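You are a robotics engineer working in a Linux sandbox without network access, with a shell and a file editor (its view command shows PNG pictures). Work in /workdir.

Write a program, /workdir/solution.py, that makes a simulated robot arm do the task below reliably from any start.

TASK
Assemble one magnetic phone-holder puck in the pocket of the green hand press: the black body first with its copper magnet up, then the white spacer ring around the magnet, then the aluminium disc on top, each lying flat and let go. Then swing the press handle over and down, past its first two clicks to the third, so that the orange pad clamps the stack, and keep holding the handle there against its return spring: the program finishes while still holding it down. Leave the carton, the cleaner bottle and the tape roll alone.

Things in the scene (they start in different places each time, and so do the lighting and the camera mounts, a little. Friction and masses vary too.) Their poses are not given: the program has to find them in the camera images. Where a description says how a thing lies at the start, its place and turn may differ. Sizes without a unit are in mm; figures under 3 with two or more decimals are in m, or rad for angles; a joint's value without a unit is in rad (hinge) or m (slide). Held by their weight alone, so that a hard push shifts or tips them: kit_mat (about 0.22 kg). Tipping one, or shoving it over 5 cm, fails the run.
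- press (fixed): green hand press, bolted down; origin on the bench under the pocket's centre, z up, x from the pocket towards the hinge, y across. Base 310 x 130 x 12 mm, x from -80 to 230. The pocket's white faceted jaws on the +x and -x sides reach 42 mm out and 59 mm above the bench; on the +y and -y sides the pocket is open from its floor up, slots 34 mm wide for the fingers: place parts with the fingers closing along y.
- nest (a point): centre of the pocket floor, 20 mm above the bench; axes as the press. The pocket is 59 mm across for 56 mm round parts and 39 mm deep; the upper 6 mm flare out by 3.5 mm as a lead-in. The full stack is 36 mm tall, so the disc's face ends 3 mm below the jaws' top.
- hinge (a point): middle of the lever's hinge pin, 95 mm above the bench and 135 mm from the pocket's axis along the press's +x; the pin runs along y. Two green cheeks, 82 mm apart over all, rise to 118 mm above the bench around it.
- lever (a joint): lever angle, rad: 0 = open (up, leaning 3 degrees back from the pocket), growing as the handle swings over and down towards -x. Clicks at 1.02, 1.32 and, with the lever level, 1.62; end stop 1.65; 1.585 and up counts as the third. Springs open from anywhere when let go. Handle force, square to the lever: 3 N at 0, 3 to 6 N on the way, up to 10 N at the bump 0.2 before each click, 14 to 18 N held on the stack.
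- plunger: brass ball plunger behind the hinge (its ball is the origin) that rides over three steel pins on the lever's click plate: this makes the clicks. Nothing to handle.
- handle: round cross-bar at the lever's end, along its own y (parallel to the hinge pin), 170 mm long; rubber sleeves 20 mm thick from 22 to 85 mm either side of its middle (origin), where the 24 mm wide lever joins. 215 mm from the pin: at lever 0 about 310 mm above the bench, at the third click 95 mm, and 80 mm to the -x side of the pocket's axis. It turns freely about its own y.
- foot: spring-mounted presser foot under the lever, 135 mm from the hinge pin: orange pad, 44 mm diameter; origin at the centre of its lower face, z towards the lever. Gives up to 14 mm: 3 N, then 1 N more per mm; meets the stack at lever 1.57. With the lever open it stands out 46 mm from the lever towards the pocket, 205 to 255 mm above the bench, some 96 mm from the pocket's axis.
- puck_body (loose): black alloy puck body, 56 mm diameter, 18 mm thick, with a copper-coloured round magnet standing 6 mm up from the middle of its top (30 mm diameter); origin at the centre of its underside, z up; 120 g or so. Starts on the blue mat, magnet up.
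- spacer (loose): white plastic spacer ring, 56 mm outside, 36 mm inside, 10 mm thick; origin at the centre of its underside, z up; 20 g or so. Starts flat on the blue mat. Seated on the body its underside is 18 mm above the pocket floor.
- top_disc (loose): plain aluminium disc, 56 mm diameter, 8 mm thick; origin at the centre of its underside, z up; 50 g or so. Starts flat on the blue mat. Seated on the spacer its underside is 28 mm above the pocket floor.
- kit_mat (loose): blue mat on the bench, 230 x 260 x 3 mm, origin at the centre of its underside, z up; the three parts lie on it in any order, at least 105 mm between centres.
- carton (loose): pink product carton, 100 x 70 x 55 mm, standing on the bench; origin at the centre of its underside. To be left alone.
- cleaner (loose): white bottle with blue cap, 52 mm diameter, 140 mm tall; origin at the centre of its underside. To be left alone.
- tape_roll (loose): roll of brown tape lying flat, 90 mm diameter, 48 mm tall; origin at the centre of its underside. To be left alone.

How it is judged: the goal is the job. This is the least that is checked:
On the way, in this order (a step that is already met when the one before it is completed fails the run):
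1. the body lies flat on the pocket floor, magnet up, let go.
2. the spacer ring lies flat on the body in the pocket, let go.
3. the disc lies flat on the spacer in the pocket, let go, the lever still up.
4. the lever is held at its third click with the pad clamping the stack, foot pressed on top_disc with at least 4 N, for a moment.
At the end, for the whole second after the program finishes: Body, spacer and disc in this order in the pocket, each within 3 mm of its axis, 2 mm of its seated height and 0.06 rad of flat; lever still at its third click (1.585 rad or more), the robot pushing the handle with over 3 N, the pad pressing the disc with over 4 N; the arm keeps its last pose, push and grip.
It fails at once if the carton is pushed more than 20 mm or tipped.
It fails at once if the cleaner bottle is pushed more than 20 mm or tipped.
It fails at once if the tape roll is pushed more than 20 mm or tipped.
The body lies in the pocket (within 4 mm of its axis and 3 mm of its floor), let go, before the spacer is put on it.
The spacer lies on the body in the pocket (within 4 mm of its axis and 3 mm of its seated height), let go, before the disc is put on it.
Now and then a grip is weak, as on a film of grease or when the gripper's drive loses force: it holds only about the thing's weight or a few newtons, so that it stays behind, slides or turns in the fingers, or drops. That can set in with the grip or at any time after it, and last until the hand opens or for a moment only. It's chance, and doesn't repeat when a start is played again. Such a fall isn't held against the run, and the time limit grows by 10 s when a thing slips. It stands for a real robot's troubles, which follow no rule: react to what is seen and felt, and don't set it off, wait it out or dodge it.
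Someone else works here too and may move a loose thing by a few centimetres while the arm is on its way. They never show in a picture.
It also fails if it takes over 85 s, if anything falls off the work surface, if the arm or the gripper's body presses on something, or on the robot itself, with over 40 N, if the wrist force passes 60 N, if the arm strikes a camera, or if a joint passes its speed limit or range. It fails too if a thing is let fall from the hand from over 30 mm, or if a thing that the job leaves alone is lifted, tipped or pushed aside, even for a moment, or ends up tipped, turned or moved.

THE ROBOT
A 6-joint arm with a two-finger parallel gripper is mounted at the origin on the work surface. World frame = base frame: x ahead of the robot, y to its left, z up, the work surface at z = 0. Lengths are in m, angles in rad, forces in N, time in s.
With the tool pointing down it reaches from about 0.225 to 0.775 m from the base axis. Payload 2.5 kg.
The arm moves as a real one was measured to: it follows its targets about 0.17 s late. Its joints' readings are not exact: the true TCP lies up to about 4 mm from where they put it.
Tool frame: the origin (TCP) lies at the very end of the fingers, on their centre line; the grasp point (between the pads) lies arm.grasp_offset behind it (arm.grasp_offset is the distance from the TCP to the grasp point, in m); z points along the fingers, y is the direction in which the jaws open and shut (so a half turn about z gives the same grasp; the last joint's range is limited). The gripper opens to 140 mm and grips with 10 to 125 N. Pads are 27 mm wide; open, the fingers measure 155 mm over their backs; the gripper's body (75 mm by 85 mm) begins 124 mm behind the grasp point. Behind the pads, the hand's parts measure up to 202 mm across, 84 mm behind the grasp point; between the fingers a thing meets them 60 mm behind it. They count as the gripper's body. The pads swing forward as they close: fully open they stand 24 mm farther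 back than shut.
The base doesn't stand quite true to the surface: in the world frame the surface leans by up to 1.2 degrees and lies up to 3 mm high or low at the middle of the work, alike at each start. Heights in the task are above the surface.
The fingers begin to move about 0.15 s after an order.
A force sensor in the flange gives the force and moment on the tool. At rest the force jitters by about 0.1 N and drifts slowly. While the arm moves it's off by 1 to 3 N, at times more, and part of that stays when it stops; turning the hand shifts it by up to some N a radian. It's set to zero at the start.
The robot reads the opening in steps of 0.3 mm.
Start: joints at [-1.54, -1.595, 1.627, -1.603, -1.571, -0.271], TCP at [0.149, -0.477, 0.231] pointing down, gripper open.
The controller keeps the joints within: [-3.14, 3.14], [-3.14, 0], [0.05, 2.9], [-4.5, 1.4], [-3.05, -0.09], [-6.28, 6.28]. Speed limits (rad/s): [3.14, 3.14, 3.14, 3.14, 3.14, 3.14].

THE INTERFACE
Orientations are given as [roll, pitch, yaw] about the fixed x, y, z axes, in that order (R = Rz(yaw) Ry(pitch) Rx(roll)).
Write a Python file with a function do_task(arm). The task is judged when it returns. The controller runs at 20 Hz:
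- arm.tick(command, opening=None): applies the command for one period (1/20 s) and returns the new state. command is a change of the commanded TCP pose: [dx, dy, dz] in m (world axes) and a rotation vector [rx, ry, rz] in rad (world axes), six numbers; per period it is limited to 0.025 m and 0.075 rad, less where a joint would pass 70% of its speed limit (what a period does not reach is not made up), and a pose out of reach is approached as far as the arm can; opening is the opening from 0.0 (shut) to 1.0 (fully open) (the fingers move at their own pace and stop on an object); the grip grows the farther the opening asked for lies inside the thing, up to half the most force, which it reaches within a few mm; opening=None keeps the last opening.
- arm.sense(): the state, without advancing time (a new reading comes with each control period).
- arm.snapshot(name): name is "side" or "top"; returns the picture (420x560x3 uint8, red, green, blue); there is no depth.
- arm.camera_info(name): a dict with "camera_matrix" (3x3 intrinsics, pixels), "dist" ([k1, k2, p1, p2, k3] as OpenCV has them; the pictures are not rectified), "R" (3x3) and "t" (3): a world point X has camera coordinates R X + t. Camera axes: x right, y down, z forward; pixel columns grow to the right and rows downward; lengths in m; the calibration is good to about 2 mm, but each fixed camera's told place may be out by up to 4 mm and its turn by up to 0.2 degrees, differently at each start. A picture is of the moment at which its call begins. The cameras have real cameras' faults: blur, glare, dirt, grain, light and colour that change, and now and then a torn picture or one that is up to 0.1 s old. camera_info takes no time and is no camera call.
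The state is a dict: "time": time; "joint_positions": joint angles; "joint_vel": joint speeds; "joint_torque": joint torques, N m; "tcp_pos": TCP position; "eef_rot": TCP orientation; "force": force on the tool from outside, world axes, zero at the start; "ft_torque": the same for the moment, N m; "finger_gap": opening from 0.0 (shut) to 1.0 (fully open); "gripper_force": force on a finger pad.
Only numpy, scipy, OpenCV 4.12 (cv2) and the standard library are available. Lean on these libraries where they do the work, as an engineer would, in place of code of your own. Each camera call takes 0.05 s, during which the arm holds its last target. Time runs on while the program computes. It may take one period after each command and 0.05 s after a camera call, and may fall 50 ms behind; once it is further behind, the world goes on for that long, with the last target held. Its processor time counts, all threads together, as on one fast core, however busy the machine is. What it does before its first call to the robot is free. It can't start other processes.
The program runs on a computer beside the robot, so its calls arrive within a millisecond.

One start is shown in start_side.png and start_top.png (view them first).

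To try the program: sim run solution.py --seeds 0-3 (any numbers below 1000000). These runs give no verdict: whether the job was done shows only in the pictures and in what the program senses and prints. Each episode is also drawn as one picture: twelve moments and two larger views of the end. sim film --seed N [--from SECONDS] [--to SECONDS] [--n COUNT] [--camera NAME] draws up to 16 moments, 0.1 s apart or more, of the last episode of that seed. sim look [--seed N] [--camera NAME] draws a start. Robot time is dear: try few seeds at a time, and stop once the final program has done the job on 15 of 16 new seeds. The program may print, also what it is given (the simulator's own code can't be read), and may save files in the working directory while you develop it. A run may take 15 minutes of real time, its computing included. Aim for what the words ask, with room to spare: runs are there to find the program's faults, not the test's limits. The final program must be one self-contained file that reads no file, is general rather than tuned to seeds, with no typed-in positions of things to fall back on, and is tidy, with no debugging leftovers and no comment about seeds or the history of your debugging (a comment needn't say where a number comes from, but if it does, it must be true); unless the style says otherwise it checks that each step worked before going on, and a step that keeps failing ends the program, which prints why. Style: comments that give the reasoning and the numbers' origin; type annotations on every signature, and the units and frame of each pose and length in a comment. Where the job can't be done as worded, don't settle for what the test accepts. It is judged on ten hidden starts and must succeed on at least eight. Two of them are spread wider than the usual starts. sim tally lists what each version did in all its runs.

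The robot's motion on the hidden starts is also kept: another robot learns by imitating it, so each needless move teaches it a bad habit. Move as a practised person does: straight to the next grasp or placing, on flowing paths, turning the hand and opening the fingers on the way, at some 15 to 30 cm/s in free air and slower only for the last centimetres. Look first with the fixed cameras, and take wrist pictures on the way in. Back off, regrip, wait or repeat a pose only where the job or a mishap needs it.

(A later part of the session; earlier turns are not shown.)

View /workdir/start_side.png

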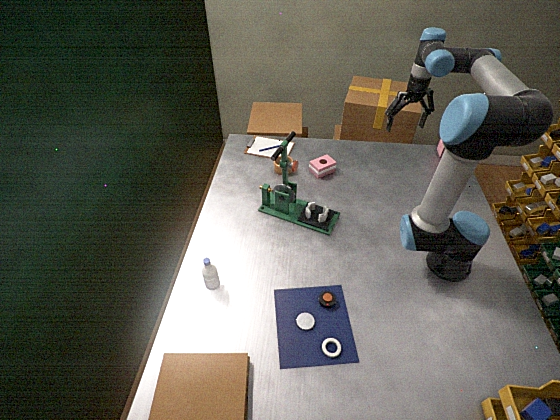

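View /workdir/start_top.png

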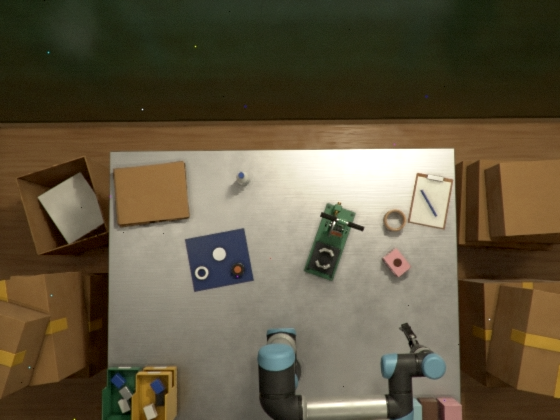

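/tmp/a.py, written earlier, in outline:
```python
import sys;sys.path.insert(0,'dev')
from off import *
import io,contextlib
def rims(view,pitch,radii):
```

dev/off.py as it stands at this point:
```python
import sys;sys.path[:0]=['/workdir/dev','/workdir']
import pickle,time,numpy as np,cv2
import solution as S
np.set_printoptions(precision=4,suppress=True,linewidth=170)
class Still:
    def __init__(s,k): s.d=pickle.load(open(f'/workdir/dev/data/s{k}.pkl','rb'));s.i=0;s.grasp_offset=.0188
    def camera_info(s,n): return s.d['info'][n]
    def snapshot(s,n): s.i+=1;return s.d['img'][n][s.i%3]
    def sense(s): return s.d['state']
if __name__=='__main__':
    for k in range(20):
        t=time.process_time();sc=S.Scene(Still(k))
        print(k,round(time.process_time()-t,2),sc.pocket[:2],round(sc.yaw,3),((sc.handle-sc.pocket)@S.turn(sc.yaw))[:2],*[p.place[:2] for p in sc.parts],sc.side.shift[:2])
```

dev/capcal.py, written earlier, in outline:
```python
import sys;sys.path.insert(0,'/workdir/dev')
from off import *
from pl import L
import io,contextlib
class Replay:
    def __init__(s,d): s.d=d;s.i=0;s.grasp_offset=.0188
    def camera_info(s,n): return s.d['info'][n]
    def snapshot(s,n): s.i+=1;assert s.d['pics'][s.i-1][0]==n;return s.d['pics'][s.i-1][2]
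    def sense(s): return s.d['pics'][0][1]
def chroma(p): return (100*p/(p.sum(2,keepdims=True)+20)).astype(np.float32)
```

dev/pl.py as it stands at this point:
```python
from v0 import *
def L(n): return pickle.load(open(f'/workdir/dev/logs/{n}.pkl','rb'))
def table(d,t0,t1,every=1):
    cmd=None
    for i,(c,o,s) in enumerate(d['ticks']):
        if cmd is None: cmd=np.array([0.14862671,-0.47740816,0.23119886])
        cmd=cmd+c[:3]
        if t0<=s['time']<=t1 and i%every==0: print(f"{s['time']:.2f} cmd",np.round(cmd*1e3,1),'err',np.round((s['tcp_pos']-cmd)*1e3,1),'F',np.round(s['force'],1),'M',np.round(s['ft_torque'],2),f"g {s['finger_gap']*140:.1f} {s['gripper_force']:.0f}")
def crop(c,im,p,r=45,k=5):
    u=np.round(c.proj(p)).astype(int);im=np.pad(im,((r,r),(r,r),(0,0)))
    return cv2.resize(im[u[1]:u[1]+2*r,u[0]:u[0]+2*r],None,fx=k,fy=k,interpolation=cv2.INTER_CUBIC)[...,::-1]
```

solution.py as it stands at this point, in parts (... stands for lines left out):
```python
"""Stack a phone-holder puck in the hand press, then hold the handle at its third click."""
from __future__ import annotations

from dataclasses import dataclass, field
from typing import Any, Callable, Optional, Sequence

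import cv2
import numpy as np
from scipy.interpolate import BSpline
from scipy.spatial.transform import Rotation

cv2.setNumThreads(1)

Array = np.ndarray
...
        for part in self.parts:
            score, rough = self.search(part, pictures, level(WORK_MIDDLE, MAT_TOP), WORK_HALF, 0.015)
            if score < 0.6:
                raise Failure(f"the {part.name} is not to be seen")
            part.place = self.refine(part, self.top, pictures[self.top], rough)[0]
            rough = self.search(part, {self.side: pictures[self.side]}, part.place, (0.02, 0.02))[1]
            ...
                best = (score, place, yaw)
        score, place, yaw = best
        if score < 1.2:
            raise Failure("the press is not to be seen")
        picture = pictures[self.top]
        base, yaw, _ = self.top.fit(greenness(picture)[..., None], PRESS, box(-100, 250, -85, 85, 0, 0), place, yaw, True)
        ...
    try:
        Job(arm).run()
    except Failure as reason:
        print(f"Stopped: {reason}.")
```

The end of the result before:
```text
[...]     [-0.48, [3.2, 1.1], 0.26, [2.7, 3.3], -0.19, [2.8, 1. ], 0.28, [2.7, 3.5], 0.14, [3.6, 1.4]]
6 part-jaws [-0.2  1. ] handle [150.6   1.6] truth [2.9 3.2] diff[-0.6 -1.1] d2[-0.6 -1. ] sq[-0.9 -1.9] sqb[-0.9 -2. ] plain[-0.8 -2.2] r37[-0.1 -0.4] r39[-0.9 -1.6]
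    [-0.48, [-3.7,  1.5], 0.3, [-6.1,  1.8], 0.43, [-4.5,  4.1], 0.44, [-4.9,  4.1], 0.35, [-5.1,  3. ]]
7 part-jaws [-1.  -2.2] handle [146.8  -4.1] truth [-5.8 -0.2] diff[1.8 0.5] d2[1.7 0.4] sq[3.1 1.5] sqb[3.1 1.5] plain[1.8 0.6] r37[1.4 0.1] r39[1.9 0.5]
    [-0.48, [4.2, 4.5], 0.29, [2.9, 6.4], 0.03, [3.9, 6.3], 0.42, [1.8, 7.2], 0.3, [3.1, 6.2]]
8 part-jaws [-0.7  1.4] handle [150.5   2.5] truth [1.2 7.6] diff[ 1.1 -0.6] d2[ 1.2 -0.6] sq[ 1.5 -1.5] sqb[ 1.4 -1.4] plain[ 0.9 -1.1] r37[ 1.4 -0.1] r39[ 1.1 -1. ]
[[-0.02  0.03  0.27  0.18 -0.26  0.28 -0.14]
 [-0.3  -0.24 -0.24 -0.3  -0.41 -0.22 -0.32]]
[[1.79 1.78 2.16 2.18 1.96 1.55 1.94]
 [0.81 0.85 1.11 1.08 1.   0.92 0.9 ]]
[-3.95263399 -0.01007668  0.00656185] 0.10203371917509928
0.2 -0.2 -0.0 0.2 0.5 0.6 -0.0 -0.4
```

```bash
cd /workdir; cat > solution.py <<'E'
"""Stack a phone-holder puck in the hand press, then hold the handle at its third click.

The pocket leaves 1.5 mm around a part and 3.5 mm beside a finger, while the top camera may be
10 mm out and the arm 4 mm. So nothing relies on either alone: the top camera sees the parts, the
pocket and the blue cap on the arm's wrist, and its error drops out of their differences. Heights
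are felt, and the wrist sensor steers out what is left at the pocket's lead-in.

Units are m, rad, s and N, except for the model shapes, which are typed in mm. Frames:
  world  the robot's base frame, as its joint readings have it.
  seen   the world as the top camera has it, z above the bench; world x, y = seen + Scene.offset.
  press  origin on the bench under the pocket's centre, x towards the hinge, z up.
"""
from __future__ import annotations

from dataclasses import dataclass, field
from enum import Enum, auto
from typing import Any, Callable, Optional, Sequence

import cv2
import numpy as np
from scipy.interpolate import BSpline
from scipy.spatial.transform import Rotation

cv2.setNumThreads(1)  # The pictures are small, and every thread's time counts.

Array = np.ndarray
Solids = list[tuple[int, Array]]  # Convex shapes in painting order: (colour label, corners in m).

UP = np.array([0.0, 0.0, 1.0])
PERIOD = 0.05  # s, of the controller

# From the task's description (m above the bench, or press frame).
MAT_TOP, BASE_TOP, POCKET_FLOOR, JAW_TOP = 0.003, 0.012, 0.020, 0.059
HINGE = np.array([0.135, 0.0, 0.095])
LEVER_LENGTH = 0.215
LEVER_LEAN = np.radians(3.0)  # backwards, when open
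THIRD_CLICK, END_STOP = 1.62, 1.65  # rad
SLEEVE_MIDDLE = 0.0535  # along the handle, half way between 22 and 85 mm
FULL_GAP = 0.140
# The field that is searched: the bench ahead of the robot, as far as it reaches (seen frame).
FIELD_MIDDLE, FIELD_HALF = np.array([0.52, 0.0, 0.0]), (0.36, 0.60)

# Finger gaps. Open leaves 15 mm or more on each side; shut lies far enough inside for 60 N.
PART_OPEN, PART_SHUT = 0.086, 0.048
HANDLE_OPEN, HANDLE_SHUT = 0.060, 0.008

# Measured on this robot.
CAP_HEIGHT = 0.377  # m from the TCP up to the middle of the wrist's blue cap, tool down
SENSOR_HEIGHT = 0.30  # m from the TCP up to the force sensor: side force to moment
TIP_RETREAT = 0.0075  # m that the fingertips stand behind the TCP at PART_OPEN
BENCH_LEAN = (-0.0101, 0.0066)  # dz/dx, dz/dy in the world frame; a first guess for Bench

# Speeds, m/s. The arm runs on for 0.17 s after a stop, so the speed sets the force of a contact:
# about 1 N per mm/s on the fingertips, and nearly 3 N per mm/s with the body on the pocket floor.
CRUISE, BORE_SPEED, FEEL_SPEED, SEAT_SPEED = 0.28, 0.05, 0.016, 0.008
TOUCH = 3.5  # N that count as contact; in slow motion the reading wanders by about 1 N
FIRM = 35.0  # N on a pad; a sound grip reads about 60
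TRIES = 4  # for each step


class Failure(Exception):
    """A step cannot be done; the message says why."""


class Bump(Exception):
    """The hand met something on a path that should have been free, and has stopped."""


# ------------------------------------------------------------------------------------ geometry

def turn(yaw: float) -> Array:
    """Matrix of a turn by yaw (rad) about z."""
    c, s = np.cos(yaw), np.sin(yaw)
    return np.array([[c, -s, 0.0], [s, c, 0.0], [0.0, 0.0, 1.0]])


def level(point: Array, z: float) -> Array:
    """The point moved to height z (m, in the point's frame)."""
    return np.array([point[0], point[1], z])


def across(vector: Array) -> float:
    """Horizontal length of a vector, in its own unit."""
    return float(np.hypot(vector[0], vector[1]))


def beyond(force: Array, band: float) -> Array:
    """The force (N) shortened by a dead band (N), so that noise moves nothing."""
    return force * max(0.0, 1 - band / (float(np.linalg.norm(force)) + 1e-9))


def lattice(centre: Array, half: Sequence[float], pitch: float) -> Array:
    """Level grid of points (rows, columns, 3), half[0] by half[1] either way of centre (all m)."""
    x, y = np.meshgrid(*(np.arange(-round(h / pitch), round(h / pitch) + 1) * pitch for h in half))
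    return np.dstack([x, y, np.zeros_like(x)]) + centre


def radii(half: float, pitch: float) -> Array:
    """Distance (m) of each cell of a square pattern from its middle; half width and pitch in m."""
    return np.linalg.norm(lattice(np.zeros(3), (half, half), pitch), axis=2)


def pointing_down(yaw: float) -> Rotation:
    """Tool attitude (world) with the fingers down, closing square to the heading yaw (rad)."""
    return Rotation.from_euler("xyz", [np.pi, 0.0, yaw])


def spoke(angle: float) -> Array:
    """Unit vector from the hinge to the handle (press frame) at a lever angle (rad)."""
    return np.array([-np.sin(angle - LEVER_LEAN), 0.0, np.cos(angle - LEVER_LEAN)])


# -------------------------------------------------------------------------------------- models

def box(x0: float, x1: float, y0: float, y1: float, z0: float, z1: float) -> Array:
    """Corners (m) of a box whose limits are given in mm."""
    return np.array([[x, y, z] for x in (x0, x1) for y in (y0, y1) for z in (z0, z1)]) / 1000


def drum(radius: float, z0: float, z1: float) -> Array:
    """Rim points (m) of an upright cylinder whose sizes are given in mm."""
    angles = np.linspace(0, 2 * np.pi, 24, endpoint=False)
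    return np.array([[radius * np.cos(a), radius * np.sin(a), z] for z in (z0, z1) for a in angles]) / 1000


# Press frame. Sizes that the task does not give (facets, dark plate, cheeks) are read off pictures.
FACETS = [(turn(middle + angle), y0, y1) for middle in (0.0, np.pi)
          for angle, y0, y1 in ((-0.7, -9, 14), (0.0, -14, 14), (0.7, -14, 9))]
JAWS: Solids = ([(1, box(29.5, 41.5, y0, y1, 20, 56) @ facet.T) for facet, y0, y1 in FACETS]
                + [(2, box(33, 41.5, y0, y1, 59, 59) @ facet.T) for facet, y0, y1 in FACETS])
PRESS: Solids = [(1, box(-80, 230, -65, 65, 0, 12)), (2, box(-60, 60, -57, 57, 12, 20)),  # base, plate
                 (1, box(105, 165, -41, 41, 12, 118)), (3, box(96, 104, -22, 22, 205, 255)),  # cheeks, pad
                 (4, box(136, 156, 22, 85, 305, 315)), (4, box(136, 156, -85, -22, 305, 315))]  # sleeves
# Origin at the wrist cap's middle. Eight wedges behind it take up whatever surrounds it.
WEDGE = np.array([[0.0, 0.0, 0.0], [0.1, 0.0, 0.0], [0.0707, 0.0707, 0.0]])
CAP: Solids = [(2 + k, WEDGE @ turn(k * np.pi / 4).T) for k in range(8)] + [(1, drum(37.5, -10, 5))]


@dataclass(eq=False)
class Part:
    """One of the puck's three parts. Lengths in m."""
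    name: str
    seat: float  # its underside above the bench, when it is in the stack
    face: float  # its highest face above its underside
    inner: float  # radius of its magnet or hole; 0 for none
    leeway: float  # how far it can sag in the fingers and yet not be taken for one that is caught
    solids: Solids  # origin at the centre of its underside
    place: Array = field(default_factory=lambda: np.zeros(3))  # of that origin, seen frame


def make_parts() -> list[Part]:
    """The parts in the order of assembly."""
    return [
        Part("body", 0.020, 0.024, 0.015, 0.015,
             [(1, drum(28, 0, 18)), (2, drum(28, 18, 18)), (3, drum(15, 18, 24)), (4, drum(15, 24, 24))]),
        Part("spacer", 0.038, 0.010, 0.018, 0.004,
             [(1, drum(28, 0, 10)), (2, drum(28, 10, 10)), (3, drum(18, 10, 10))]),
        Part("disc", 0.048, 0.008, 0.0, 0.004, [(1, drum(28, 0, 8)), (2, drum(28, 8, 8))]),
    ]


# -------------------------------------------------------------------------------------- vision

class Camera:
    """A fixed camera. Points given to it are in the seen frame (m)."""

    def __init__(self, arm: Any, name: str) -> None:
        info = arm.camera_info(name)
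        self.arm, self.name = arm, name
        self.matrix, self.dist = np.array(info["camera_matrix"]), np.array(info["dist"])
        self.rotation, self.translation = np.array(info["R"]), np.array(info["t"])
        self.shift = np.zeros(3)  # m, from the seen frame to this camera's idea of the world

    def shoot(self, count: int = 1) -> Array:
        """The median of an odd count of pictures; three are enough to outvote a torn one."""
        frames = [self.arm.snapshot(self.name) for _ in range(count)]
        return (np.sort(frames, axis=0)[count // 2] if count > 1 else frames[0]).astype(np.float32)

    def project(self, points: Array) -> Array:
        """Pixels of points. OpenCV's lens model; cv2.projectPoints is too slow for whole grids."""
        q = (points + self.shift) @ self.rotation.T + self.translation
        x, y = q[..., 0] / q[..., 2], q[..., 1] / q[..., 2]
        k1, k2, p1, p2, k3 = self.dist
        r2 = x * x + y * y
        gain = 1 + r2 * (k1 + r2 * (k2 + r2 * k3))
        u = x * gain + 2 * p1 * x * y + p2 * (r2 + 2 * x * x)
        v = y * gain + p1 * (r2 + 2 * y * y) + 2 * p2 * x * y
        return np.stack([u, v], -1) * np.diag(self.matrix)[:2] + self.matrix[:2, 2]

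    def sample(self, picture: Array, points: Array) -> Array:
        """The picture's colours at a grid of points: the view from straight above at their height."""
        return cv2.remap(picture, self.project(points).astype(np.float32), None, cv2.INTER_LINEAR,
                         borderMode=cv2.BORDER_REPLICATE)

    def coverage(self, solids: Solids, place: Array, yaw: float, corner: Array, size: Array) -> Array:
        """Each label's share of each pixel in a patch (corner, size: pixels), for a pose (m, rad)."""
        fine = 5  # Drawn this much finer, then blurred by about as much as the lens does.
        labels = np.zeros(size[::-1] * fine, np.uint8)
        pixels = self.project(np.vstack([shape for _, shape in solids]) @ turn(yaw).T + place)
        pixels = np.round(((pixels - corner + 0.5) * fine - 0.5) * 16).astype(np.int32)
        ends = np.cumsum([len(shape) for _, shape in solids])
        for (label, _), outline in zip(solids, np.split(pixels, ends[:-1])):
            cv2.fillConvexPoly(labels, cv2.convexHull(outline), label, cv2.LINE_8, 4)
        layers = [cv2.resize(cv2.compare(labels, label, cv2.CMP_EQ), tuple(size), interpolation=cv2.INTER_AREA)
                  for label in range(max(label for label, _ in solids) + 1)]
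        return cv2.GaussianBlur(np.dstack(layers).astype(np.float32) / 255, (0, 0), 0.7)

    def fit(self, picture: Array, solids: Solids, window: Array, place: Array, yaw: float = 0.0,
            free_yaw: bool = False) -> tuple[Array, float]:
        """Slide a model from a rough place (m) and yaw (rad) until its drawing matches the picture.

        A pixel is 3 to 4 mm, so a fraction of one is needed. Only pixels within the window (a shape
        that moves with the model) count. The colours are solved for, so the light may be any.
        """
        place = place.copy()
        for _ in range(12):
            outline = self.project(window @ turn(yaw).T + place)
            corner = np.floor(outline.min(0)).astype(int) - 2
            size = np.ceil(outline.max(0)).astype(int) + 3 - corner
            if (corner < 0).any() or (corner + size > picture.shape[1::-1]).any():
                break
            hull = cv2.convexHull(np.round(outline - corner).astype(np.int32))
            inside = cv2.fillConvexPoly(np.zeros(size[::-1], np.uint8), hull, 1) > 0
            seen = picture[corner[1]:corner[1] + size[1], corner[0]:corner[0] + size[0]][inside]
            layers = self.coverage(solids, place, yaw, corner, size)
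            shares, weight = layers[inside], np.ones(len(seen))
            for _ in range(2):  # Cauchy weights play down glints, dirt and shadows.
                weighted = shares.T * weight
                colours = np.linalg.solve(weighted @ shares + 0.01 * np.eye(len(weighted)),
                                          weighted @ seen + 0.01 * seen.mean(0))
                residual = seen - shares @ colours
                error = np.linalg.norm(residual, axis=1)
                weight = 1 / (1 + (error / (3 * np.median(error) + 0.15 * seen.std() + 1e-6)) ** 2)
            # One Gauss-Newton step, counted in mm and hundredths of a radian.
            drawn = layers @ colours
            down, right = np.gradient(drawn, axis=(0, 1))
            flow = self.project(place + 0.001 * np.eye(3)[:2]) - self.project(place)
            slopes = [-(right[inside] * du + down[inside] * dv) for du, dv in flow]
            if free_yaw:
                turned = self.coverage(solids, place, yaw + 0.01, corner, size)
                slopes.append(turned[inside] @ colours - drawn[inside])
            root = np.sqrt(weight)[:, None]
            jacobian = np.stack([(slope * root).ravel() for slope in slopes], 1)
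            change = np.clip(np.linalg.lstsq(jacobian, (residual * root).ravel(), rcond=None)[0], -5, 5)
            place[:2] += 0.001 * change[:2]
            yaw += 0.01 * float(change[2:].sum())
            if np.abs(change).max() < 0.1:
                break
        return place, yaw


Pictures = dict[Camera, Array]
PITCH = 0.003  # m between the cells of a searched view: a little under a pixel
PATTERN = 0.036  # m, half the width of a part's pattern: its 28 mm and some surroundings


def correlate(view: Array, pattern: Array) -> Array:
    """Normalised correlation (-1 to 1) of a square pattern centred on each cell of a view."""
    rim = len(pattern) // 2
    padded = cv2.copyMakeBorder(view, rim, rim, rim, rim, cv2.BORDER_REPLICATE)
    return cv2.matchTemplate(padded, cv2.GaussianBlur(pattern.astype(np.float32), (0, 0), 0.8),
                             cv2.TM_CCOEFF_NORMED)


def peak(score: Array, points: Array) -> tuple[float, Array]:
    """The best score and the grid point (m) that has it."""
    _, best, _, (column, row) = cv2.minMaxLoc(score)
    return best, points[row, column].copy()


def greenness(picture: Array) -> Array:
    """How green each pixel is for its brightness, which shadows hardly change."""
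    red, green, blue = cv2.split(picture)
    return 100 * (green - (red + blue) / 2) / (red + green + blue + 30)


def colour_score(part: Part, view: Array) -> Array:
    """How much each cell of a view (PITCH apart) looks like the part's centre on the blue mat."""
    red, green, blue = cv2.split(view)
    radius = radii(PATTERN, PITCH)
    if part.name == "body":
        return correlate(red - blue, (radius < part.inner) + 0.3 * (radius < 0.028))
    return correlate(red + green, (radius >= part.inner) & (radius < 0.028))


def rim_score(part: Part, view: Array) -> Array:
    """Share of the part's rims along which the view has an edge, for a centre at each cell.

    Edge directions are doubled, so it is all one whether the part is lighter or darker than its
    ground: on the bare steel bench it may be either.
    """
    view = cv2.GaussianBlur(view, (0, 0), 0.6)
    gx, gy = cv2.Sobel(view, -1, 1, 0), cv2.Sobel(view, -1, 0, 1)
    energy = (gx * gx + gy * gy).sum(2)
    energy += 4 * np.median(energy) + 50  # so that grain does not count as edges
    cosine, sine = (gx * gx - gy * gy).sum(2) / energy, (2 * gx * gy).sum(2) / energy
    x, y, _ = cv2.split(lattice(np.zeros(3), (PATTERN, PATTERN), PITCH))
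    ring = sum(np.exp(-((np.hypot(x, y) - radius) / 0.002) ** 2) for radius in (0.028, part.inner) if radius)
    ring, angle = ring / ring.sum(), 2 * np.arctan2(y, x)
    return cv2.filter2D(cosine, -1, ring * np.cos(angle)) + cv2.filter2D(sine, -1, ring * np.sin(angle))


class Scene:
    """Where things are, in the seen frame (m, rad), and how that frame lies to the world."""

    def __init__(self, arm: Any) -> None:
        self.top, self.side = Camera(arm, "top"), Camera(arm, "side")
        self.parts = make_parts()
        pictures = self.shoot_both()
        self.pocket, self.yaw = self.find_press(pictures)  # the press frame's origin and heading
        self.find_parts(pictures)
        self.fixtures = np.vstack([self.press_points(), self.clutter_points(pictures)])
        # Until the wrist is sighted, trust the side camera most: it is half as far away.
        self.offset = 0.7 * self.side.shift
        self.sightings: list[Array] = []
        self.sight_wrist(pictures[self.top], np.array(arm.sense()["tcp_pos"]))

    def shoot_both(self) -> Pictures:
        """Clean pictures from both cameras, for when the arm stands still."""
        return {camera: camera.shoot(3) for camera in (self.top, self.side)}

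    def agree(self, scores: dict[Camera, Array], slack: float) -> Array:
        """Mean of both cameras' scores, where the side camera may be out by slack (m)."""
        reach = 2 * round(slack / PITCH) + 1
        return (scores[self.top] + cv2.dilate(scores[self.side], np.ones((reach, reach)))) / 2

    def find_press(self, pictures: Pictures) -> tuple[Array, float]:
        """The pocket's axis (m, at bench height) and the press's yaw (rad)."""
        pitch = 2 * PITCH
        points = lattice(FIELD_MIDDLE, FIELD_HALF, pitch)
        greens = [greenness(camera.sample(cv2.GaussianBlur(picture, (0, 0), 0.6), points + POCKET_FLOOR * UP))
                  for camera, picture in pictures.items()]
        grey = self.top.sample(pictures[self.top], points + JAW_TOP * UP).mean(2)
        guesses = []
        for yaw in np.radians(np.arange(-180, 180, 9)):
            x, y, _ = cv2.split(lattice(np.zeros(3), (0.25, 0.25), pitch) @ turn(yaw))
            base = (abs(x - 0.075) < 0.155) & (abs(y) < 0.065) & ((abs(x) > 0.06) | (abs(y) > 0.057))
            x, y, _ = cv2.split(lattice(np.zeros(3), (0.054, 0.054), pitch) @ turn(yaw))
            jaws = (abs(np.hypot(x, y) - 0.036) < 0.006) & (abs(x) > 0.017)
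            score = (sum(correlate(green, base) for green in greens) + correlate(grey, jaws)) / 3
            guesses.append((*peak(score, points), yaw))
        best, place, yaw = max(guesses, key=lambda guess: guess[0])
        if best < 0.4:  # The press scores 0.65 or more.
            raise Failure("the press is not to be seen")
        # The long base gives the yaw; the jaws themselves say best where the pocket is.
        picture = pictures[self.top]
        place, yaw = self.top.fit(greenness(picture)[..., None], PRESS, box(-100, 250, -85, 85, 0, 0),
                                  place, yaw, free_yaw=True)
        return self.top.fit(picture, JAWS, drum(50, 20, 59), place, yaw)[0], yaw

    def find_parts(self, pictures: Pictures) -> None:
        """Find the parts on the mat, and by them bring the side camera into line with the top one."""
        points = lattice(level(FIELD_MIDDLE, MAT_TOP), FIELD_HALF, PITCH)
        shifts = []
        for part in self.parts:
            scores = {camera: colour_score(part, camera.sample(picture, points + part.face * UP))
                      for camera, picture in pictures.items()}
            best, rough = peak(self.agree(scores, 0.015), points)
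            if best < 0.6:  # A part scores 0.75 or more.
                raise Failure(f"the {part.name} is not to be seen")
            part.place = self.refine(part, self.top, pictures[self.top], rough)
            near = np.linalg.norm(points - part.place, axis=2) < 0.025
            rough = peak(scores[self.side] * near, points)[1]
            shifts.append(self.refine(part, self.side, pictures[self.side], rough) - part.place)
        self.side.shift = np.median(shifts, axis=0)

    def refine(self, part: Part, camera: Camera, picture: Array, rough: Array) -> Array:
        """The part's exact place (m) from a rough one, which is kept if the fit wanders off."""
        place = camera.fit(picture, part.solids, drum(38, 0, 1000 * part.face), rough)[0]
        return place if across(place - rough) < 0.008 else rough

    def press_points(self) -> Array:
        """Points (m) that cover the upper faces of the press."""
        faces = [shape for _, shape in JAWS]
        for _, shape in PRESS:
            low, high = shape.min(0), shape.max(0)
            faces.append(lattice(level((low + high) / 2, high[2]), (high - low)[:2] / 2, 0.005).reshape(-1, 3))
        return np.vstack(faces) @ turn(self.yaw).T + self.pocket

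    def clutter_points(self, pictures: Pictures) -> Array:
        """Points (m) on top of what is to be left alone: the bottle, and all that is brown or pink."""
        points = lattice(level(FIELD_MIDDLE, 0.14), FIELD_HALF, PITCH)
        scores = {}
        for camera, picture in pictures.items():
            red, green, blue = cv2.split(camera.sample(picture, points))
            scores[camera] = correlate(blue - (red + green) / 2, radii(0.024, PITCH) < 0.014)
        best, cap = peak(self.agree(scores, 0.006), points)
        bottle = drum(26, 0, 0) + cap if best > 0.8 else np.zeros((0, 3))  # Its blue cap scores over 0.9.
        points = lattice(level(FIELD_MIDDLE, 0.055), FIELD_HALF, 2 * PITCH)
        red, green, blue = cv2.split(self.top.sample(pictures[self.top], points))
        warmth = (red - blue) / (red + green + blue + 30)
        warm = (warmth > np.median(warmth) + 0.08).astype(np.uint8)
        # Opening with 42 mm keeps cartons and drops the magnet and the press's pad.
        return np.vstack([bottle, points[cv2.morphologyEx(warm, cv2.MORPH_OPEN, np.ones((7, 7))) > 0]])

    def sight_wrist(self, picture: Array, tcp: Array) -> None:
        """Update the offset from a top picture of the wrist cap; tcp (m, world) is of that moment.

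        The cap lies on the tool's axis. It is fitted in blue minus red, because in brightness its
        shaded shoulder merges with the arm and shifts it by some mm.
        """
        told = tcp + CAP_HEIGHT * UP
        blueness = picture[..., 2:] - picture[..., :1]
        points = lattice(told - self.offset, (0.069, 0.069), PITCH)
        red, green, blue = cv2.split(self.top.sample(picture, points))
        score = correlate(green + blue - 2 * red, radii(0.048, PITCH) < 0.038)
        best, rough = peak(score * (radii(0.069, PITCH) < 0.02), points)
        seen = self.top.fit(blueness, CAP, drum(48, 0, 0), rough)[0]
        if best > 0.65 and across(seen - rough) < 0.007:  # It scores over 0.8 unless glare hides it.
            self.sightings.append(told - seen)
            self.offset = np.median(self.sightings[-3:], axis=0)

    def scores(self, part: Part, camera: Camera, picture: Array, points: Array) -> Array:
        """How likely the part is at each grid point (m), on any ground; not where the others are."""
        view = camera.sample(picture, points + part.face * UP)
        score = np.maximum(colour_score(part, view), rim_score(part, view))
        for other in self.parts:
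            if other is not part and across(other.place - self.pocket) > 0.01:
                score[np.linalg.norm((points - other.place)[..., :2], axis=2) < 0.03] = 0
        return score

    def follow(self, part: Part, picture: Array) -> Optional[float]:
        """Look for the part near its last place in a side picture: how far it moved (m), if it shows."""
        points = lattice(part.place, (0.12, 0.12), PITCH)
        score = self.scores(part, self.side, picture, points) * (radii(0.12, PITCH) < 0.085)
        best, rough = peak(score, points)
        if best < 0.85:  # Half hidden by a finger it scores less, and its place would be out.
            return None
        place = self.refine(part, self.side, picture, rough)
        moved = across(place - part.place)
        if moved < 0.005:  # within the two cameras' disagreement
            return 0.0
        part.place = place
        return moved

    def find_again(self, part: Part, pictures: Pictures, near: Array) -> bool:
        """Search 0.25 m around near (m) for a part that got away, at each height it may have come to rest."""
        finds = []
        for height in (0.0, BASE_TOP, POCKET_FLOOR, 0.035, 0.05):
            points = lattice(level(near, height), (0.25, 0.25), PITCH)
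            score = self.agree({camera: self.scores(part, camera, picture, points)
                                for camera, picture in pictures.items()}, 0.003)
            if height:  # Only the press can hold it up.
                x, y, _ = cv2.split((points - self.pocket) @ turn(self.yaw))
                score *= (np.hypot(x, y) < 0.06) if height > POCKET_FLOOR else (abs(y) < 0.08) & (x > -0.095)
            finds.append(peak(score, points))
        best, rough = max(finds, key=lambda find: find[0])
        print("find_again", [(round(b, 2), p.round(3)) for b, p in finds])
        if best < 0.55:
            return False
        part.place = self.refine(part, self.top, pictures[self.top], rough)
        return True

    def in_pocket(self, part: Part, picture: Array) -> bool:
        """Whether a top picture shows the part uppermost in the pocket.

        Colours are scaled from the dark plate (0) to the white jaws (1), which takes out the light.
        """
        def colours(radius: float, angles: Sequence[float], height: float) -> Array:
            spots = [turn(self.yaw + angle) @ [radius, 0.0, height] for angle in angles]
            return self.top.sample(picture, np.array([spots]) + self.pocket)[0]

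        around = np.arange(8) * np.pi / 4
        dark = np.median(colours(0.052, around, POCKET_FLOOR), axis=0)
        span = np.median(colours(0.036, (-0.7, 0, 0.7, 2.44, 3.14, 3.84), JAW_TOP), axis=0) - dark
        if span.min() < 10:
            return False
        middle, ring = ((colours(radius, around, part.seat + part.face) - dark) / span for radius in (0.008, 0.022))
        copper = (middle[:, 0] - middle[:, 2]).min() > 0.15
        white = ring.mean(1).min() > 0.4
        print("in_pocket", (middle[:, 0] - middle[:, 2]).round(2), ring.mean(1).round(2))
        return bool({"body": copper and not white, "spacer": copper and white, "disc": white and not copper}[part.name])

    def plan_grasp(self, part: Part) -> tuple[float, float]:
        """The hand's yaw (rad) for the part, and the height (m) of the ground under the fingertips.

        The press's own yaw needs no turning later, so it is left only to keep 12 mm from something.
        """
        others = [drum(28, 0, 0) + other.place + other.face * UP for other in self.parts
                  if other is not part and across(other.place - self.pocket) > 0.01]
        points = np.vstack([self.fixtures, *others]) - part.place
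        points = points[(points[:, 2] > 0.004) & (np.hypot(points[:, 0], points[:, 1]) < 0.13)]
        tall = points[:, 2] > 0.07  # reaches the finger links, which stand out farther than the tips
        plans = []
        for change in np.radians(np.arange(-90, 90, 5)):
            x, y, _ = np.abs(points @ turn(self.yaw + change)).T
            room = np.where(tall, np.maximum(x - 0.04, y - 0.09), np.maximum(x - 0.0135, abs(y - 0.042) - 0.014))
            ground = points[room < 0.002, 2].max(initial=0.0)
            plans.append((room.min(initial=0.012) - 0.1 * ground - 0.002 * abs(change), change, ground))
        _, change, ground = max(plans)
        return self.yaw + change, part.place[2] + ground


class Bench:
    """The bench as a plane in the world frame, learnt from each touch by a Kalman update."""

    def __init__(self) -> None:
        self.plane = np.array([0.0, *BENCH_LEAN])  # height (m) at the field's middle, and slopes
        self.spread = np.diag([0.003, 0.003, 0.003]) ** 2

    @staticmethod
    def terms(point: Array) -> Array:
        """What the plane's three numbers are multiplied by at a point (m, world)."""
        return np.r_[1.0, (point - FIELD_MIDDLE)[:2]]

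    def height(self, point: Array) -> float:
        """World z (m) of the bench under a point (m, world)."""
        return float(self.terms(point) @ self.plane)

    def doubt(self, point: Array) -> float:
        """Two standard deviations (m) of that height."""
        return 2 * float(np.sqrt(self.terms(point) @ self.spread @ self.terms(point)))

    def learn(self, point: Array) -> None:
        """Take in a point (m, world) that was felt to lie on the bench; touches repeat to 0.3 mm."""
        terms = self.terms(point)
        gain = self.spread @ terms / (terms @ self.spread @ terms + 0.0003 ** 2)
        self.plane = self.plane + gain * (point[2] - self.height(point))
        self.spread = self.spread - np.outer(gain, terms @ self.spread)

    def lean(self) -> Array:
        """The rotation that takes the world's z to the bench's normal."""
        return Rotation.from_rotvec([self.plane[2], -self.plane[1], 0.0]).as_matrix()


# -------------------------------------------------------------------------------------- motion

class Hand:
    """Moves the arm. Poses are those of the TCP in the world frame (m, rad)."""

    def __init__(self, arm: Any) -> None:
        self.arm = arm
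        self.state = arm.sense()
        self.target = self.tcp  # as commanded; the arm follows 0.17 s later
        self.attitude = Rotation.from_euler("xyz", self.state["eef_rot"])
        self.velocity = np.zeros(3)  # m/s, of the target, so that one glide can flow into the next
        self.opening = FULL_GAP  # m, as commanded
        self.wrenches = [np.zeros(6)]

    @property
    def tcp(self) -> Array:
        """Where the TCP is (m, world)."""
        return np.array(self.state["tcp_pos"])

    @property
    def gap(self) -> float:
        """The gap between the pads (m). A firm grip reads 4 to 5 mm under the thing's width."""
        return self.state["finger_gap"] * FULL_GAP

    @property
    def grip(self) -> float:
        """The force on a pad (N)."""
        return self.state["gripper_force"]

    def wrench(self, count: int = 1) -> Array:
        """Force (N) and moment (N m), world axes, averaged over count periods.

        Its zero shifts by many N as the hand turns, so only differences at one attitude are used.
        """
        return np.mean(self.wrenches[-count:], axis=0)

    def step(self, target: Array, attitude: Optional[Rotation] = None) -> None:
        """One period towards a pose, just within the controller's limits so that none of it is lost."""
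        move = target - self.target
        move *= min(1.0, 0.024 / (np.linalg.norm(move) + 1e-12))
        twist = np.zeros(3) if attitude is None else (attitude * self.attitude.inv()).as_rotvec()
        twist *= min(1.0, 0.072 / (np.linalg.norm(twist) + 1e-12))
        self.state = self.arm.tick([*move, *twist], self.opening / FULL_GAP)
        self.target, self.velocity = self.target + move, np.zeros(3)
        self.attitude = Rotation.from_rotvec(twist) * self.attitude
        self.wrenches.append(np.r_[self.state["force"], self.state["ft_torque"]])

    def hold(self, periods: int) -> None:
        """Let the arm catch up with its target."""
        for _ in range(periods):
            self.step(self.target)

    def close(self, opening: float, target: Array) -> None:
        """Close towards an opening (m) while going to a target (m), until the pads meet something."""
        self.opening, last = opening, self.gap
        for count in range(20):
            self.step(target)
            if self.grip > 10 or (count > 5 and last - self.gap < 0.0005):
                return
            last = self.gap

    def release(self, opening: float) -> None:
        """Stop pushing and open to an opening (m), until the pads stand clear."""
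        self.opening, clear, here = opening, min(self.gap + 0.010, opening - 0.002), self.tcp
        for _ in range(20):
            self.step(here)
            if self.gap > clear:
                return
        raise Failure("the fingers do not open")

    def feel_down(self, aim: Array, lowest: float, speed: float) -> bool:
        """Go down at speed (m/s) over aim (m) until something is touched, or to world z lowest (m)."""
        rest = self.wrench(2)
        while self.tcp[2] > lowest:
            self.step(level(aim, max(self.target[2] - speed * PERIOD, lowest - 0.005)))
            if (self.wrench() - rest)[2] > TOUCH:
                return True
        return False

    def plan(self, corners: Sequence[Array], twist: float, turning: tuple[float, float],
             end_speed: float) -> tuple[Array, Array, Array]:
        """Times (s), points (m) and the share of the twist (rad) made, along a path that rounds corners."""
        speed = float(np.linalg.norm(self.velocity))
        lead = [self.target + 0.2 * self.velocity] if speed > 0.03 else []
        control = np.array([self.target, *lead, *corners])
        degree = min(2, len(control) - 1)
        knots = np.r_[[0.0] * degree, np.linspace(0, 1, len(control) - degree + 1), [1.0] * degree]
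        path = BSpline(knots, control, degree)(np.linspace(0, 1, 240))
        legs = np.linalg.norm(np.diff(path, axis=0), axis=1) + 1e-9
        run = np.r_[0.0, np.cumsum(legs)]
        turned = (1 - np.cos(np.pi * np.clip((run / run[-1] - turning[0]) / (turning[1] - turning[0]), 0, 1))) / 2
        # As fast as these allow: 0.9 m/s2 in bends, 1.2 rad/s of twist, 0.7 m/s2 up, 0.45 m/s2 down.
        bend = np.linalg.norm(np.gradient(np.gradient(path, run, axis=0), run, axis=0), axis=1)
        pace = np.minimum(np.sqrt(0.9 / (bend + 1e-9)), 1.2 / (twist * abs(np.gradient(turned, run)) + 1e-9))
        pace = np.clip(pace, 0.01, CRUISE)
        pace[0], pace[-1] = speed, end_speed
        squared = np.minimum.accumulate(pace ** 2 - 2 * 0.7 * run) + 2 * 0.7 * run
        squared = np.minimum.accumulate((squared + 2 * 0.45 * run)[::-1])[::-1] - 2 * 0.45 * run
        pace = np.sqrt(np.maximum(squared, 1e-12))
        return np.r_[0.0, np.cumsum(2 * legs / (pace[1:] + pace[:-1]))], path, turned

    def glide(self, corners: Sequence[Array], attitude: Rotation, end_speed: float = 0.0, *,
              turning: tuple[float, float] = (0.0, 0.85), stop: Optional[Callable[[], bool]] = None,
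              look: Optional[Callable[[], bool]] = None, look_time: float = 0.0,
              trim: Optional[Callable[[], Array]] = None) -> bool:
        """Move through free air, rounding corners (m) and ending on the last at end_speed (m/s).

        The hand turns to attitude between the two shares of the path in turning. stop is asked every
        period; look, which takes one picture, every third in the last look_time (s). If either says
        True the glide is broken off and False returned. trim gives a small shift (m) to ease in.
        """
        first, twist = self.attitude, (attitude * self.attitude.inv()).as_rotvec()
        times, path, turned = self.plan(corners, float(np.linalg.norm(twist)), turning, end_speed)

        def point(moment: float) -> Array:
            return np.array([np.interp(moment, times, axis) for axis in path.T])

        clock, since_look, shift = 0.0, 1, np.zeros(3)
        while clock < times[-1]:
            looking = look is not None and since_look >= 2 and times[-1] - clock < look_time
            # A picture holds the target for one period: the steps before and after it make that up.
            clock += PERIOD * (1.5 if looking or since_look == 0 else 1.0)
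            since_look = 0 if looking else since_look + 1
            if trim is not None:
                shift += 0.35 * (trim() - shift)
            self.step(point(clock) + shift, Rotation.from_rotvec(twist * np.interp(clock, times, turned)) * first)
            self.velocity = (point(clock) - point(clock - 0.01)) / 0.01
            if np.linalg.norm((self.wrench() - self.wrench(6))[:3]) > 12:  # Free motion gives up to 6 N.
                back = self.tcp - 0.05 * self.velocity
                for _ in range(4):
                    self.step(back)
                raise Bump
            if (stop is not None and stop()) or (looking and look()):
                return False
        return True


# ----------------------------------------------------------------------------------------- job

class Outcome(Enum):
    """How taking a part to its seat ended."""
    SEATED = auto()  # felt on its seat, at the right height
    UNSURE = auto()  # as deep as it should be, but it had moved in the fingers
    STUCK = auto()  # still in the hand, and cannot go in as it is held
    LOST = auto()  # no longer in the hand


class Job:
    """The assembly. Poses are in the world frame (m, rad) unless said otherwise."""

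    def __init__(self, arm: Any) -> None:
        self.scene, self.hand, self.bench = Scene(arm), Hand(arm), Bench()
        self.grasp_offset = arm.grasp_offset
        self.pocket_felt: Optional[Array] = None  # the pocket's axis, once a part has gone in

    def pocket(self) -> Array:
        """The press frame's origin, as well as it is known by now."""
        axis = self.scene.pocket + self.scene.offset if self.pocket_felt is None else self.pocket_felt
        return level(axis, self.bench.height(axis))

    def to_press(self, points: Array) -> Array:
        """World points (m) in the press frame."""
        return (points - self.pocket()) @ turn(self.scene.yaw)

    def from_press(self, point: Sequence[float]) -> Array:
        """A point of the press frame (m) in the world."""
        return turn(self.scene.yaw) @ point + self.pocket()

    def route(self, over: Array) -> list[Array]:
        """Corners from where the hand is to a point up in the air, clear of the parts and the press."""
        here = self.hand.target
        x, y, z = self.to_press(here)
        if np.hypot(x, y) < 0.07 and z < JAW_TOP + 0.01:  # straight up until the tips clear the jaws
            corners = [here + 0.01 * UP, level(here, 0.115)]
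        elif z < 0.04:
            corners = [here + 0.07 * UP]
        else:
            corners = []
        # The lever and its handle rise from x = 0.096 on, 0.085 either side; the hand is 0.2 across.
        line = self.to_press(np.linspace((corners or [here])[-1], over, 40)[3:-3])
        near = line[(abs(line[:, 1]) < 0.19) & (line[:, 0] > 0.035)]
        if len(near):
            _, y, z = near[np.argmax(near[:, 0])]
            corners.append(self.from_press([0.0, y, z]))
        return [*corners, over]

    def sight_wrist(self) -> bool:
        """Sight the wrist once. It never breaks a glide off."""
        self.scene.sight_wrist(self.scene.top.shoot(), self.hand.tcp)
        return False

    def approach(self, part: Part) -> None:
        """Bring the open fingers down around the part, to just above the ground, following it if it is moved."""
        hand, scene = self.hand, self.scene
        hand.opening = PART_OPEN

        def look() -> bool:
            # Once the hand is over the part it hides it; and only then is it slow enough sideways
            # that a late picture does not misplace the wrist.
            if across(hand.tcp - scene.offset - part.place) < 0.008:
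                return self.sight_wrist()
            moved = scene.follow(part, scene.side.shoot())
            if moved:
                print(f"The {part.name} has been moved by {1000 * moved:.0f} mm.", hand.state["time"], hand.tcp - scene.offset - part.place)
            return bool(moved)

        arrived = False
        while not arrived:
            yaw, ground = (scene.yaw, part.place[2]) if self.at_pocket(part) else scene.plan_grasp(part)
            offset = scene.offset
            aim = part.place + offset
            margin = self.bench.doubt(aim) + (0.001 if ground == MAT_TOP else 0.015)
            low = level(aim, self.bench.height(aim) + ground - TIP_RETREAT + margin)
            arrived = hand.glide([*self.route(low + 0.095 * UP), low + 0.025 * UP, low], pointing_down(yaw), FEEL_SPEED,
                                 look=look, look_time=3.0, trim=lambda: scene.offset - offset)
        self.sight_wrist()

    def at_pocket(self, part: Part) -> bool:
        """Whether the part lies in or on the jaws, where the fingers fit only through the slots."""
        return across(part.place - self.scene.pocket) < 0.04

    def pick(self, part: Part) -> bool:
        """Grip the part with the TCP level with its underside; False if it was not where it was seen.

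        The thin parts leave no room for the arm's height error, so the fingertips feel for the
        ground. The hand then rises as the closing pads swing forward, which leaves them 2 mm clear.
        """
        hand = self.hand
        self.approach(part)
        aim = part.place + self.scene.offset
        expected = self.bench.height(aim) + part.place[2] - TIP_RETREAT
        slack = 0.0 if self.at_pocket(part) else self.bench.doubt(aim) + 0.008  # Never grip the part below.
        touched = hand.feel_down(aim, expected - slack, FEEL_SPEED)
        grasp = level(aim, hand.tcp[2] + TIP_RETREAT)
        print("touch", part.name, hand.state["time"], touched, round(1e3 * (hand.tcp[2] - expected), 1))
        hand.close(PART_SHUT, grasp)
        if self.slipped():
            return False
        if touched and part.place[2] == MAT_TOP and abs(grasp[2] - TIP_RETREAT - expected) < self.bench.doubt(aim) + 0.002:
            self.bench.learn(grasp - MAT_TOP * UP)
        return True

    def slipped(self) -> bool:
        """Whether the pads have closed farther than a part held across its middle lets them."""
        return self.hand.gap < PART_SHUT + 0.0015

    def carry(self) -> bool:
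        """Carry the part low, in one arc, to just above the jaws; False if it slips on the way."""
        hand, first = self.hand, self.pocket_felt is None
        pocket = self.pocket()
        entry = pocket + (JAW_TOP + 0.002 + self.bench.doubt(pocket)) * UP
        arrived = hand.glide([*self.route(entry + 0.04 * UP), entry + 0.012 * UP, entry], pointing_down(self.scene.yaw),
                             FEEL_SPEED, stop=self.slipped, look=self.sight_wrist if first else None, look_time=0.25,
                             trim=lambda: self.pocket() - pocket)
        if arrived and first:
            self.sight_wrist()
            hand.step(level(self.pocket(), hand.target[2]))
            self.sight_wrist()
        return arrived

    def seat(self, part: Part) -> Outcome:
        """Lower the held part through the lead-in onto its seat, giving way to what it meets."""
        hand, pocket = self.hand, self.pocket()
        aim, doubt, rest = pocket.copy(), self.bench.doubt(pocket), hand.wrench(2)
        pressed_at: list[float] = []  # heights (m) since the present contact began
        wound = 0.0  # rad along the search spiral; 0 while not searching
        for _ in range(240):
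            load = hand.wrench() - rest
            height = hand.tcp[2] - pocket[2]
            to_go = height - part.seat
            pressed_at = [*pressed_at, height] if load[2] > (TOUCH if not wound else 1.5) else []
            if self.slipped():
                return Outcome.LOST
            if pressed_at and abs(to_go) < doubt + 0.001:
                print("seated", part.name, hand.state["time"], round(1e3 * to_go, 1), ((aim - pocket) @ turn(self.scene.yaw) * 1e3).round(1), hand.grip)
                self.bench.learn(hand.tcp - part.seat * UP)
                # If it had to give way, it now grazes the wall, and the axis lies a little farther on.
                self.pocket_felt = aim + (aim - pocket) - beyond(aim - pocket, 0.0008)
                return Outcome.SEATED
            stalled = len(pressed_at) > 6 and pressed_at[-7] - height < 0.0002
            if to_go < -doubt - 0.001 or (stalled and to_go < part.leeway):
                print("unsure", part.name, hand.state["time"], round(1e3 * to_go, 1), hand.grip)
                self.pocket_felt = aim
                return Outcome.UNSURE
            if wound and pressed_at and pressed_at[0] - height > 0.001 or not pressed_at:
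                wound = 0.0
            if stalled and not wound:
                print("search", part.name, hand.state["time"], round(1e3 * to_go, 1))
                wound, centre, pressed_at = 2.0, aim.copy(), [height]
            if wound:
                # Caught on a flat top, which gives no hint: slide round a spiral with 3 mm between
                # its turns, at 25 mm/s, until it drops in or is 9 mm out.
                radius = 0.003 * wound / (2 * np.pi)
                if radius > 0.009:
                    return Outcome.STUCK
                aim = centre + turn(wound) @ [radius, 0.0, 0.0]
                wound += min(0.025 * PERIOD / radius, 0.6)
            else:
                # The moment shows a side force far more quietly than the force reading does. The arm
                # yields about 0.2 mm per N; a quarter of that each period is stable despite the lag.
                aim += 5e-5 * beyond(np.array([-load[4], load[3], 0.0]) / SENSOR_HEIGHT, 0.7)
            if pressed_at:
                z = hand.tcp[2] - 0.0008  # leans on it with about 9 N
            else:
                ahead = hand.target[2] - pocket[2] - part.seat - doubt
                limit = FEEL_SPEED if height > JAW_TOP - 0.006 else BORE_SPEED
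                z = hand.target[2] - PERIOD * min(limit, SEAT_SPEED + 5 * max(ahead, 0.0))
            hand.step(level(aim, z))
        return Outcome.STUCK

    def put_back(self, part: Part) -> None:
        """Set a badly held part down where it came from, so that it does not fall."""
        hand = self.hand
        aim = part.place + self.scene.offset
        ground = level(aim, self.bench.height(aim) + part.place[2])
        if hand.glide([*self.route(ground + 0.09 * UP), ground + 0.04 * UP, ground + 0.02 * UP], hand.attitude,
                      FEEL_SPEED, stop=lambda: hand.grip < 1 and self.slipped()):
            hand.feel_down(aim, ground[2] - 0.002, FEEL_SPEED)

    def look_for(self, part: Part) -> bool:
        """Find a part that has left the hand; True if it lies in the stack as it should."""
        hand, scene = self.hand, self.scene
        last = hand.tcp - scene.offset
        hand.opening = PART_OPEN
        # Mostly it has just stayed behind on the mat, where the side camera sees it past the hand.
        if across(last - part.place) < 0.08 and part.place[2] == MAT_TOP:
            over = level(part.place + scene.offset, 0.1) - 0.05 * turn(scene.yaw)[:, 1]
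            hand.glide(self.route(over), pointing_down(scene.yaw))
            hand.hold(2)
            if scene.follow(part, scene.side.shoot(3)) is not None:
                return False
        # Towards the press's -y the arm is out of the way of both cameras.
        beside = self.to_press(last + scene.offset)[1]
        for y in (beside - 0.2, min(beside, 0.0) - 0.25):
            hand.glide(self.route(self.from_press([-0.04, y, 0.13])), pointing_down(scene.yaw))
            hand.hold(4)
            pictures = scene.shoot_both()
            found = scene.find_again(part, pictures, last)
            if (not found or across(part.place - scene.pocket) < 0.004) and scene.in_pocket(part, pictures[scene.top]):
                return True
            if found:
                part.place[2] = max(part.place[2], part.seat) if self.at_pocket(part) else part.place[2]
                return False
        raise Failure(f"the {part.name} got away and cannot be found")

    def stack(self, part: Part) -> None:
        """Put the part on the stack and let go of it, fetching it again after a mishap."""
        hand = self.hand
        for _ in range(TRIES):
            try:
                outcome = self.seat(part) if self.pick(part) and self.carry() else Outcome.LOST
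            except Bump:
                print("bump", hand.state["time"])
                outcome = Outcome.STUCK
            if outcome in (Outcome.SEATED, Outcome.UNSURE):
                hand.release(PART_OPEN)
            elif hand.opening == PART_SHUT and (hand.grip > 2 or not self.slipped()):
                self.put_back(part)
                hand.release(PART_OPEN)
            if outcome is not Outcome.SEATED:
                print(f"The {part.name} was not felt on its seat ({outcome.name.lower()}): looking for it.", hand.state["time"])
            if outcome is Outcome.SEATED or self.look_for(part):
                part.place = self.scene.pocket + part.seat * UP
                return
        raise Failure(f"the {part.name} did not go into the pocket in {TRIES} tries")


class Lever:
    """Works the handle by the sleeve on the press's -y side. Poses in the world frame (m, rad)."""

    def __init__(self, job: Job) -> None:
        self.hand = job.hand
        self.axes = job.bench.lean() @ turn(job.scene.yaw)  # of the press frame
        # The hinge is reckoned from the jaws' top, since that is what was seen and felt.
        self.hinge = job.pocket() + JAW_TOP * UP + self.axes @ (HINGE - [0.0, SLEEVE_MIDDLE, JAW_TOP])
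        # The fingers close along x and keep one attitude, as the handle turns freely. For a far
        # press they point outwards, which keeps the wrist within reach at the handle's height.
        tilt = np.clip((across(self.hinge) - 0.62) / 0.25, 0.0, 0.5)
        self.attitude = Rotation.from_rotvec(-tilt * self.axes[:, 1]) * pointing_down(job.scene.yaw + np.pi / 2)
        self.reach = self.attitude.apply([0.0, 0.0, job.grasp_offset])  # from the handle to the TCP
        self.angle = 0.0  # as commanded
        self.give = np.zeros(2)  # m yielded along the lever and along the handle
        self.rest = np.zeros(6)
        self.efforts: list[tuple[float, float]] = []  # lever angle (rad), push square to the lever (N)

    def pose(self) -> Array:
        """The TCP for the commanded angle."""
        arm = (LEVER_LENGTH + self.give[0]) * spoke(self.angle) + [0.0, self.give[1], 0.0]
        return self.hinge + self.axes @ arm + self.reach

    def approach(self) -> None:
        """From the pocket up past the presser foot, turning on the way, and down around the sleeve."""
        hand = self.hand
        self.angle = 0.01  # 2 mm forward: the closing pads should draw the lever on, not into its stop.
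        grip, back = self.pose(), -self.reach / np.linalg.norm(self.reach)

        def narrow() -> bool:
            if hand.tcp[2] > 0.08:
                hand.opening = HANDLE_OPEN
            return False

        hand.glide([level(hand.target, 0.08), level(hand.target, 0.31), grip + 0.085 * back, grip + 0.03 * back, grip],
                   self.attitude, turning=(0.12, 0.85), stop=narrow)

    def grasp(self) -> None:
        """Close on the sleeve, 20 mm thick."""
        hand = self.hand
        self.angle, self.give, self.efforts = 0.01, np.zeros(2), []
        hand.close(HANDLE_SHUT, self.pose())
        self.rest = np.mean(hand.wrenches[-6:-2], axis=0)  # while the pads were still on their way
        print("handle", hand.state["time"], hand.gap, ((hand.wrench() - self.rest)[:3] @ self.axes).round(1))
        if not 0.013 < hand.gap < 0.026:
            raise Failure("the handle is not between the fingers")

    def step(self) -> float:
        """One period towards the commanded angle, yielding to side forces; the push on the handle (N)."""
        hand = self.hand
        hand.step(self.pose())
        x, _, z = (hand.tcp - self.reach - self.hinge) @ self.axes
        angle = np.arctan2(-x, z) + LEVER_LEAN
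        force = (hand.wrench() - self.rest)[:3] @ self.axes
        self.give += 2.5e-5 * beyond(np.array([force @ spoke(angle), force[1]]), 2.0)
        self.efforts.append((angle, -force @ spoke(angle + np.pi / 2)))
        return self.efforts[-1][1]

    def swing(self, end: float, top_rate: float, stop: Callable[[float], bool]) -> bool:
        """Swing to an angle (rad) at up to top_rate (rad/s); False if stop, given the push (N), ends it."""
        rate = 0.0
        while self.angle != end:
            left = abs(end - self.angle)
            rate = min(rate + 2.5 * PERIOD, top_rate, np.sqrt(0.1 ** 2 + 2 * 1.2 * max(0.0, left - 0.02)))
            self.angle = end if left < rate * PERIOD else self.angle + np.sign(end - self.angle) * rate * PERIOD
            if stop(self.step()):
                return False
        return True

    def settle(self) -> float:
        """The push (N) once the arm has caught up."""
        return float(np.mean([self.step() for _ in range(7)][-3:]))

    def clamp(self) -> bool:
        """Swing down to the third click; True if the stack is felt under the pad and the grip is sound."""
        hand = self.hand

        def weak_or_hard(push: float) -> bool:
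            return (hand.grip < FIRM and len(self.efforts) > 3) or push > 24  # The stack takes 18 N at most.

        self.swing(THIRD_CLICK + 0.012, 0.9, weak_or_hard)  # The arm yields by about that much.
        if hand.grip < FIRM:
            return False
        if self.efforts[-1][1] > 24:
            self.angle = self.efforts[-1][0] - (END_STOP - THIRD_CLICK)
            if self.angle < THIRD_CLICK - 0.04:
                return False
        push = self.settle()
        # The foot's spring adds about 6 N between meeting the stack (1.57) and the click.
        before = np.median([effort for angle, effort in self.efforts if 1.48 < angle < 1.57])
        print("clamp", hand.state["time"], round(before, 1), round(push, 1), round(self.efforts[-1][0], 3), self.give.round(4))
        if push > max(before + 3, 11.0):
            return hand.grip > FIRM
        # Not felt, so the handle may have slid up the pads: find the end stop and ease off from there.
        if self.swing(self.angle + 0.12, 0.08, weak_or_hard) or hand.grip < FIRM:
            return False
        self.angle = self.efforts[-1][0] - (END_STOP - THIRD_CLICK) / 2
        return self.settle() > 11.0 and hand.grip > FIRM

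    def press(self) -> None:
        """Clamp the stack and keep holding. After a slip, take the lever back up and grip afresh."""
        self.approach()
        for _ in range(TRIES):
            self.grasp()
            if self.clamp():
                return
            print("The stack was not felt under the pad: taking the handle back up.")
            self.swing(0.01, 0.9, lambda push: False)
            self.settle()
            self.hand.release(HANDLE_OPEN)
            self.hand.hold(3)
        raise Failure(f"the lever could not be held at its third click in {TRIES} tries")


def do_task(arm: Any) -> None:
    """Assemble the puck and hold the press shut, or say why not."""
    try:
        job = Job(arm)
        for part in job.scene.parts:
            job.stack(part)
        Lever(job).press()
        print("Done: the stack is clamped and the handle held at its third click.")
    except Failure as reason:
        print(f"Stopped: {reason}.")
    except Bump:
        print("Stopped: the hand ran into something.")
E
cat > /tmp/a.py <<'E'
import sys;sys.path.insert(0,'dev')
from off import *
from capcal import Replay
from pl import L
for k in range(20):
    t=time.process_time();sc=S.Scene(Still(k))
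    print(k,round(time.process_time()-t,2),sc.pocket[:2],round(sc.yaw,3),sc.offset[:2],len(sc.sightings),len(sc.fixtures),[np.round([sc.plan_grasp(p)[0]-sc.yaw,sc.plan_grasp(p)[1]],3).tolist() for p in sc.parts],[sc.follow(p,sc.side.shoot()) for p in sc.parts])
for k in (0,1,4,5,6,7,8):
    d=L(f'a{k}');sc=S.Scene(Replay(d));T=d['ticks']
    cl=[T[j][2]['time'] for j in range(1,len(T)) if T[j][1]<.4 and T[j-1][1]>.6]
    row=''
    for n,s,im in d['pics'][6:]:
        i=np.searchsorted(cl,s['time']-.01)
        if n=='side' and i<3:
            p=sc.parts[i];a=S.across(s['tcp_pos']-sc.offset-p.place);pl=p.place.copy()
            t=time.process_time();m=sc.follow(p,im.astype(np.float32));t=time.process_time()-t;p.place=pl
            if a<.12 or m!=0: row+=f' {p.name[0]}{a*1e3:.0f}:{m if m is None else round(m*1e3)}'
    print(k,row,round(t,3))
    for i in(1,2):
        im=[im for n,s,im in d['pics'] if n=='top' and s['time']<cl[i]+.01][-1].astype(np.float32)
        print(sc.in_pocket(sc.parts[i-1],im))
E
python3 /tmp/a.py
```

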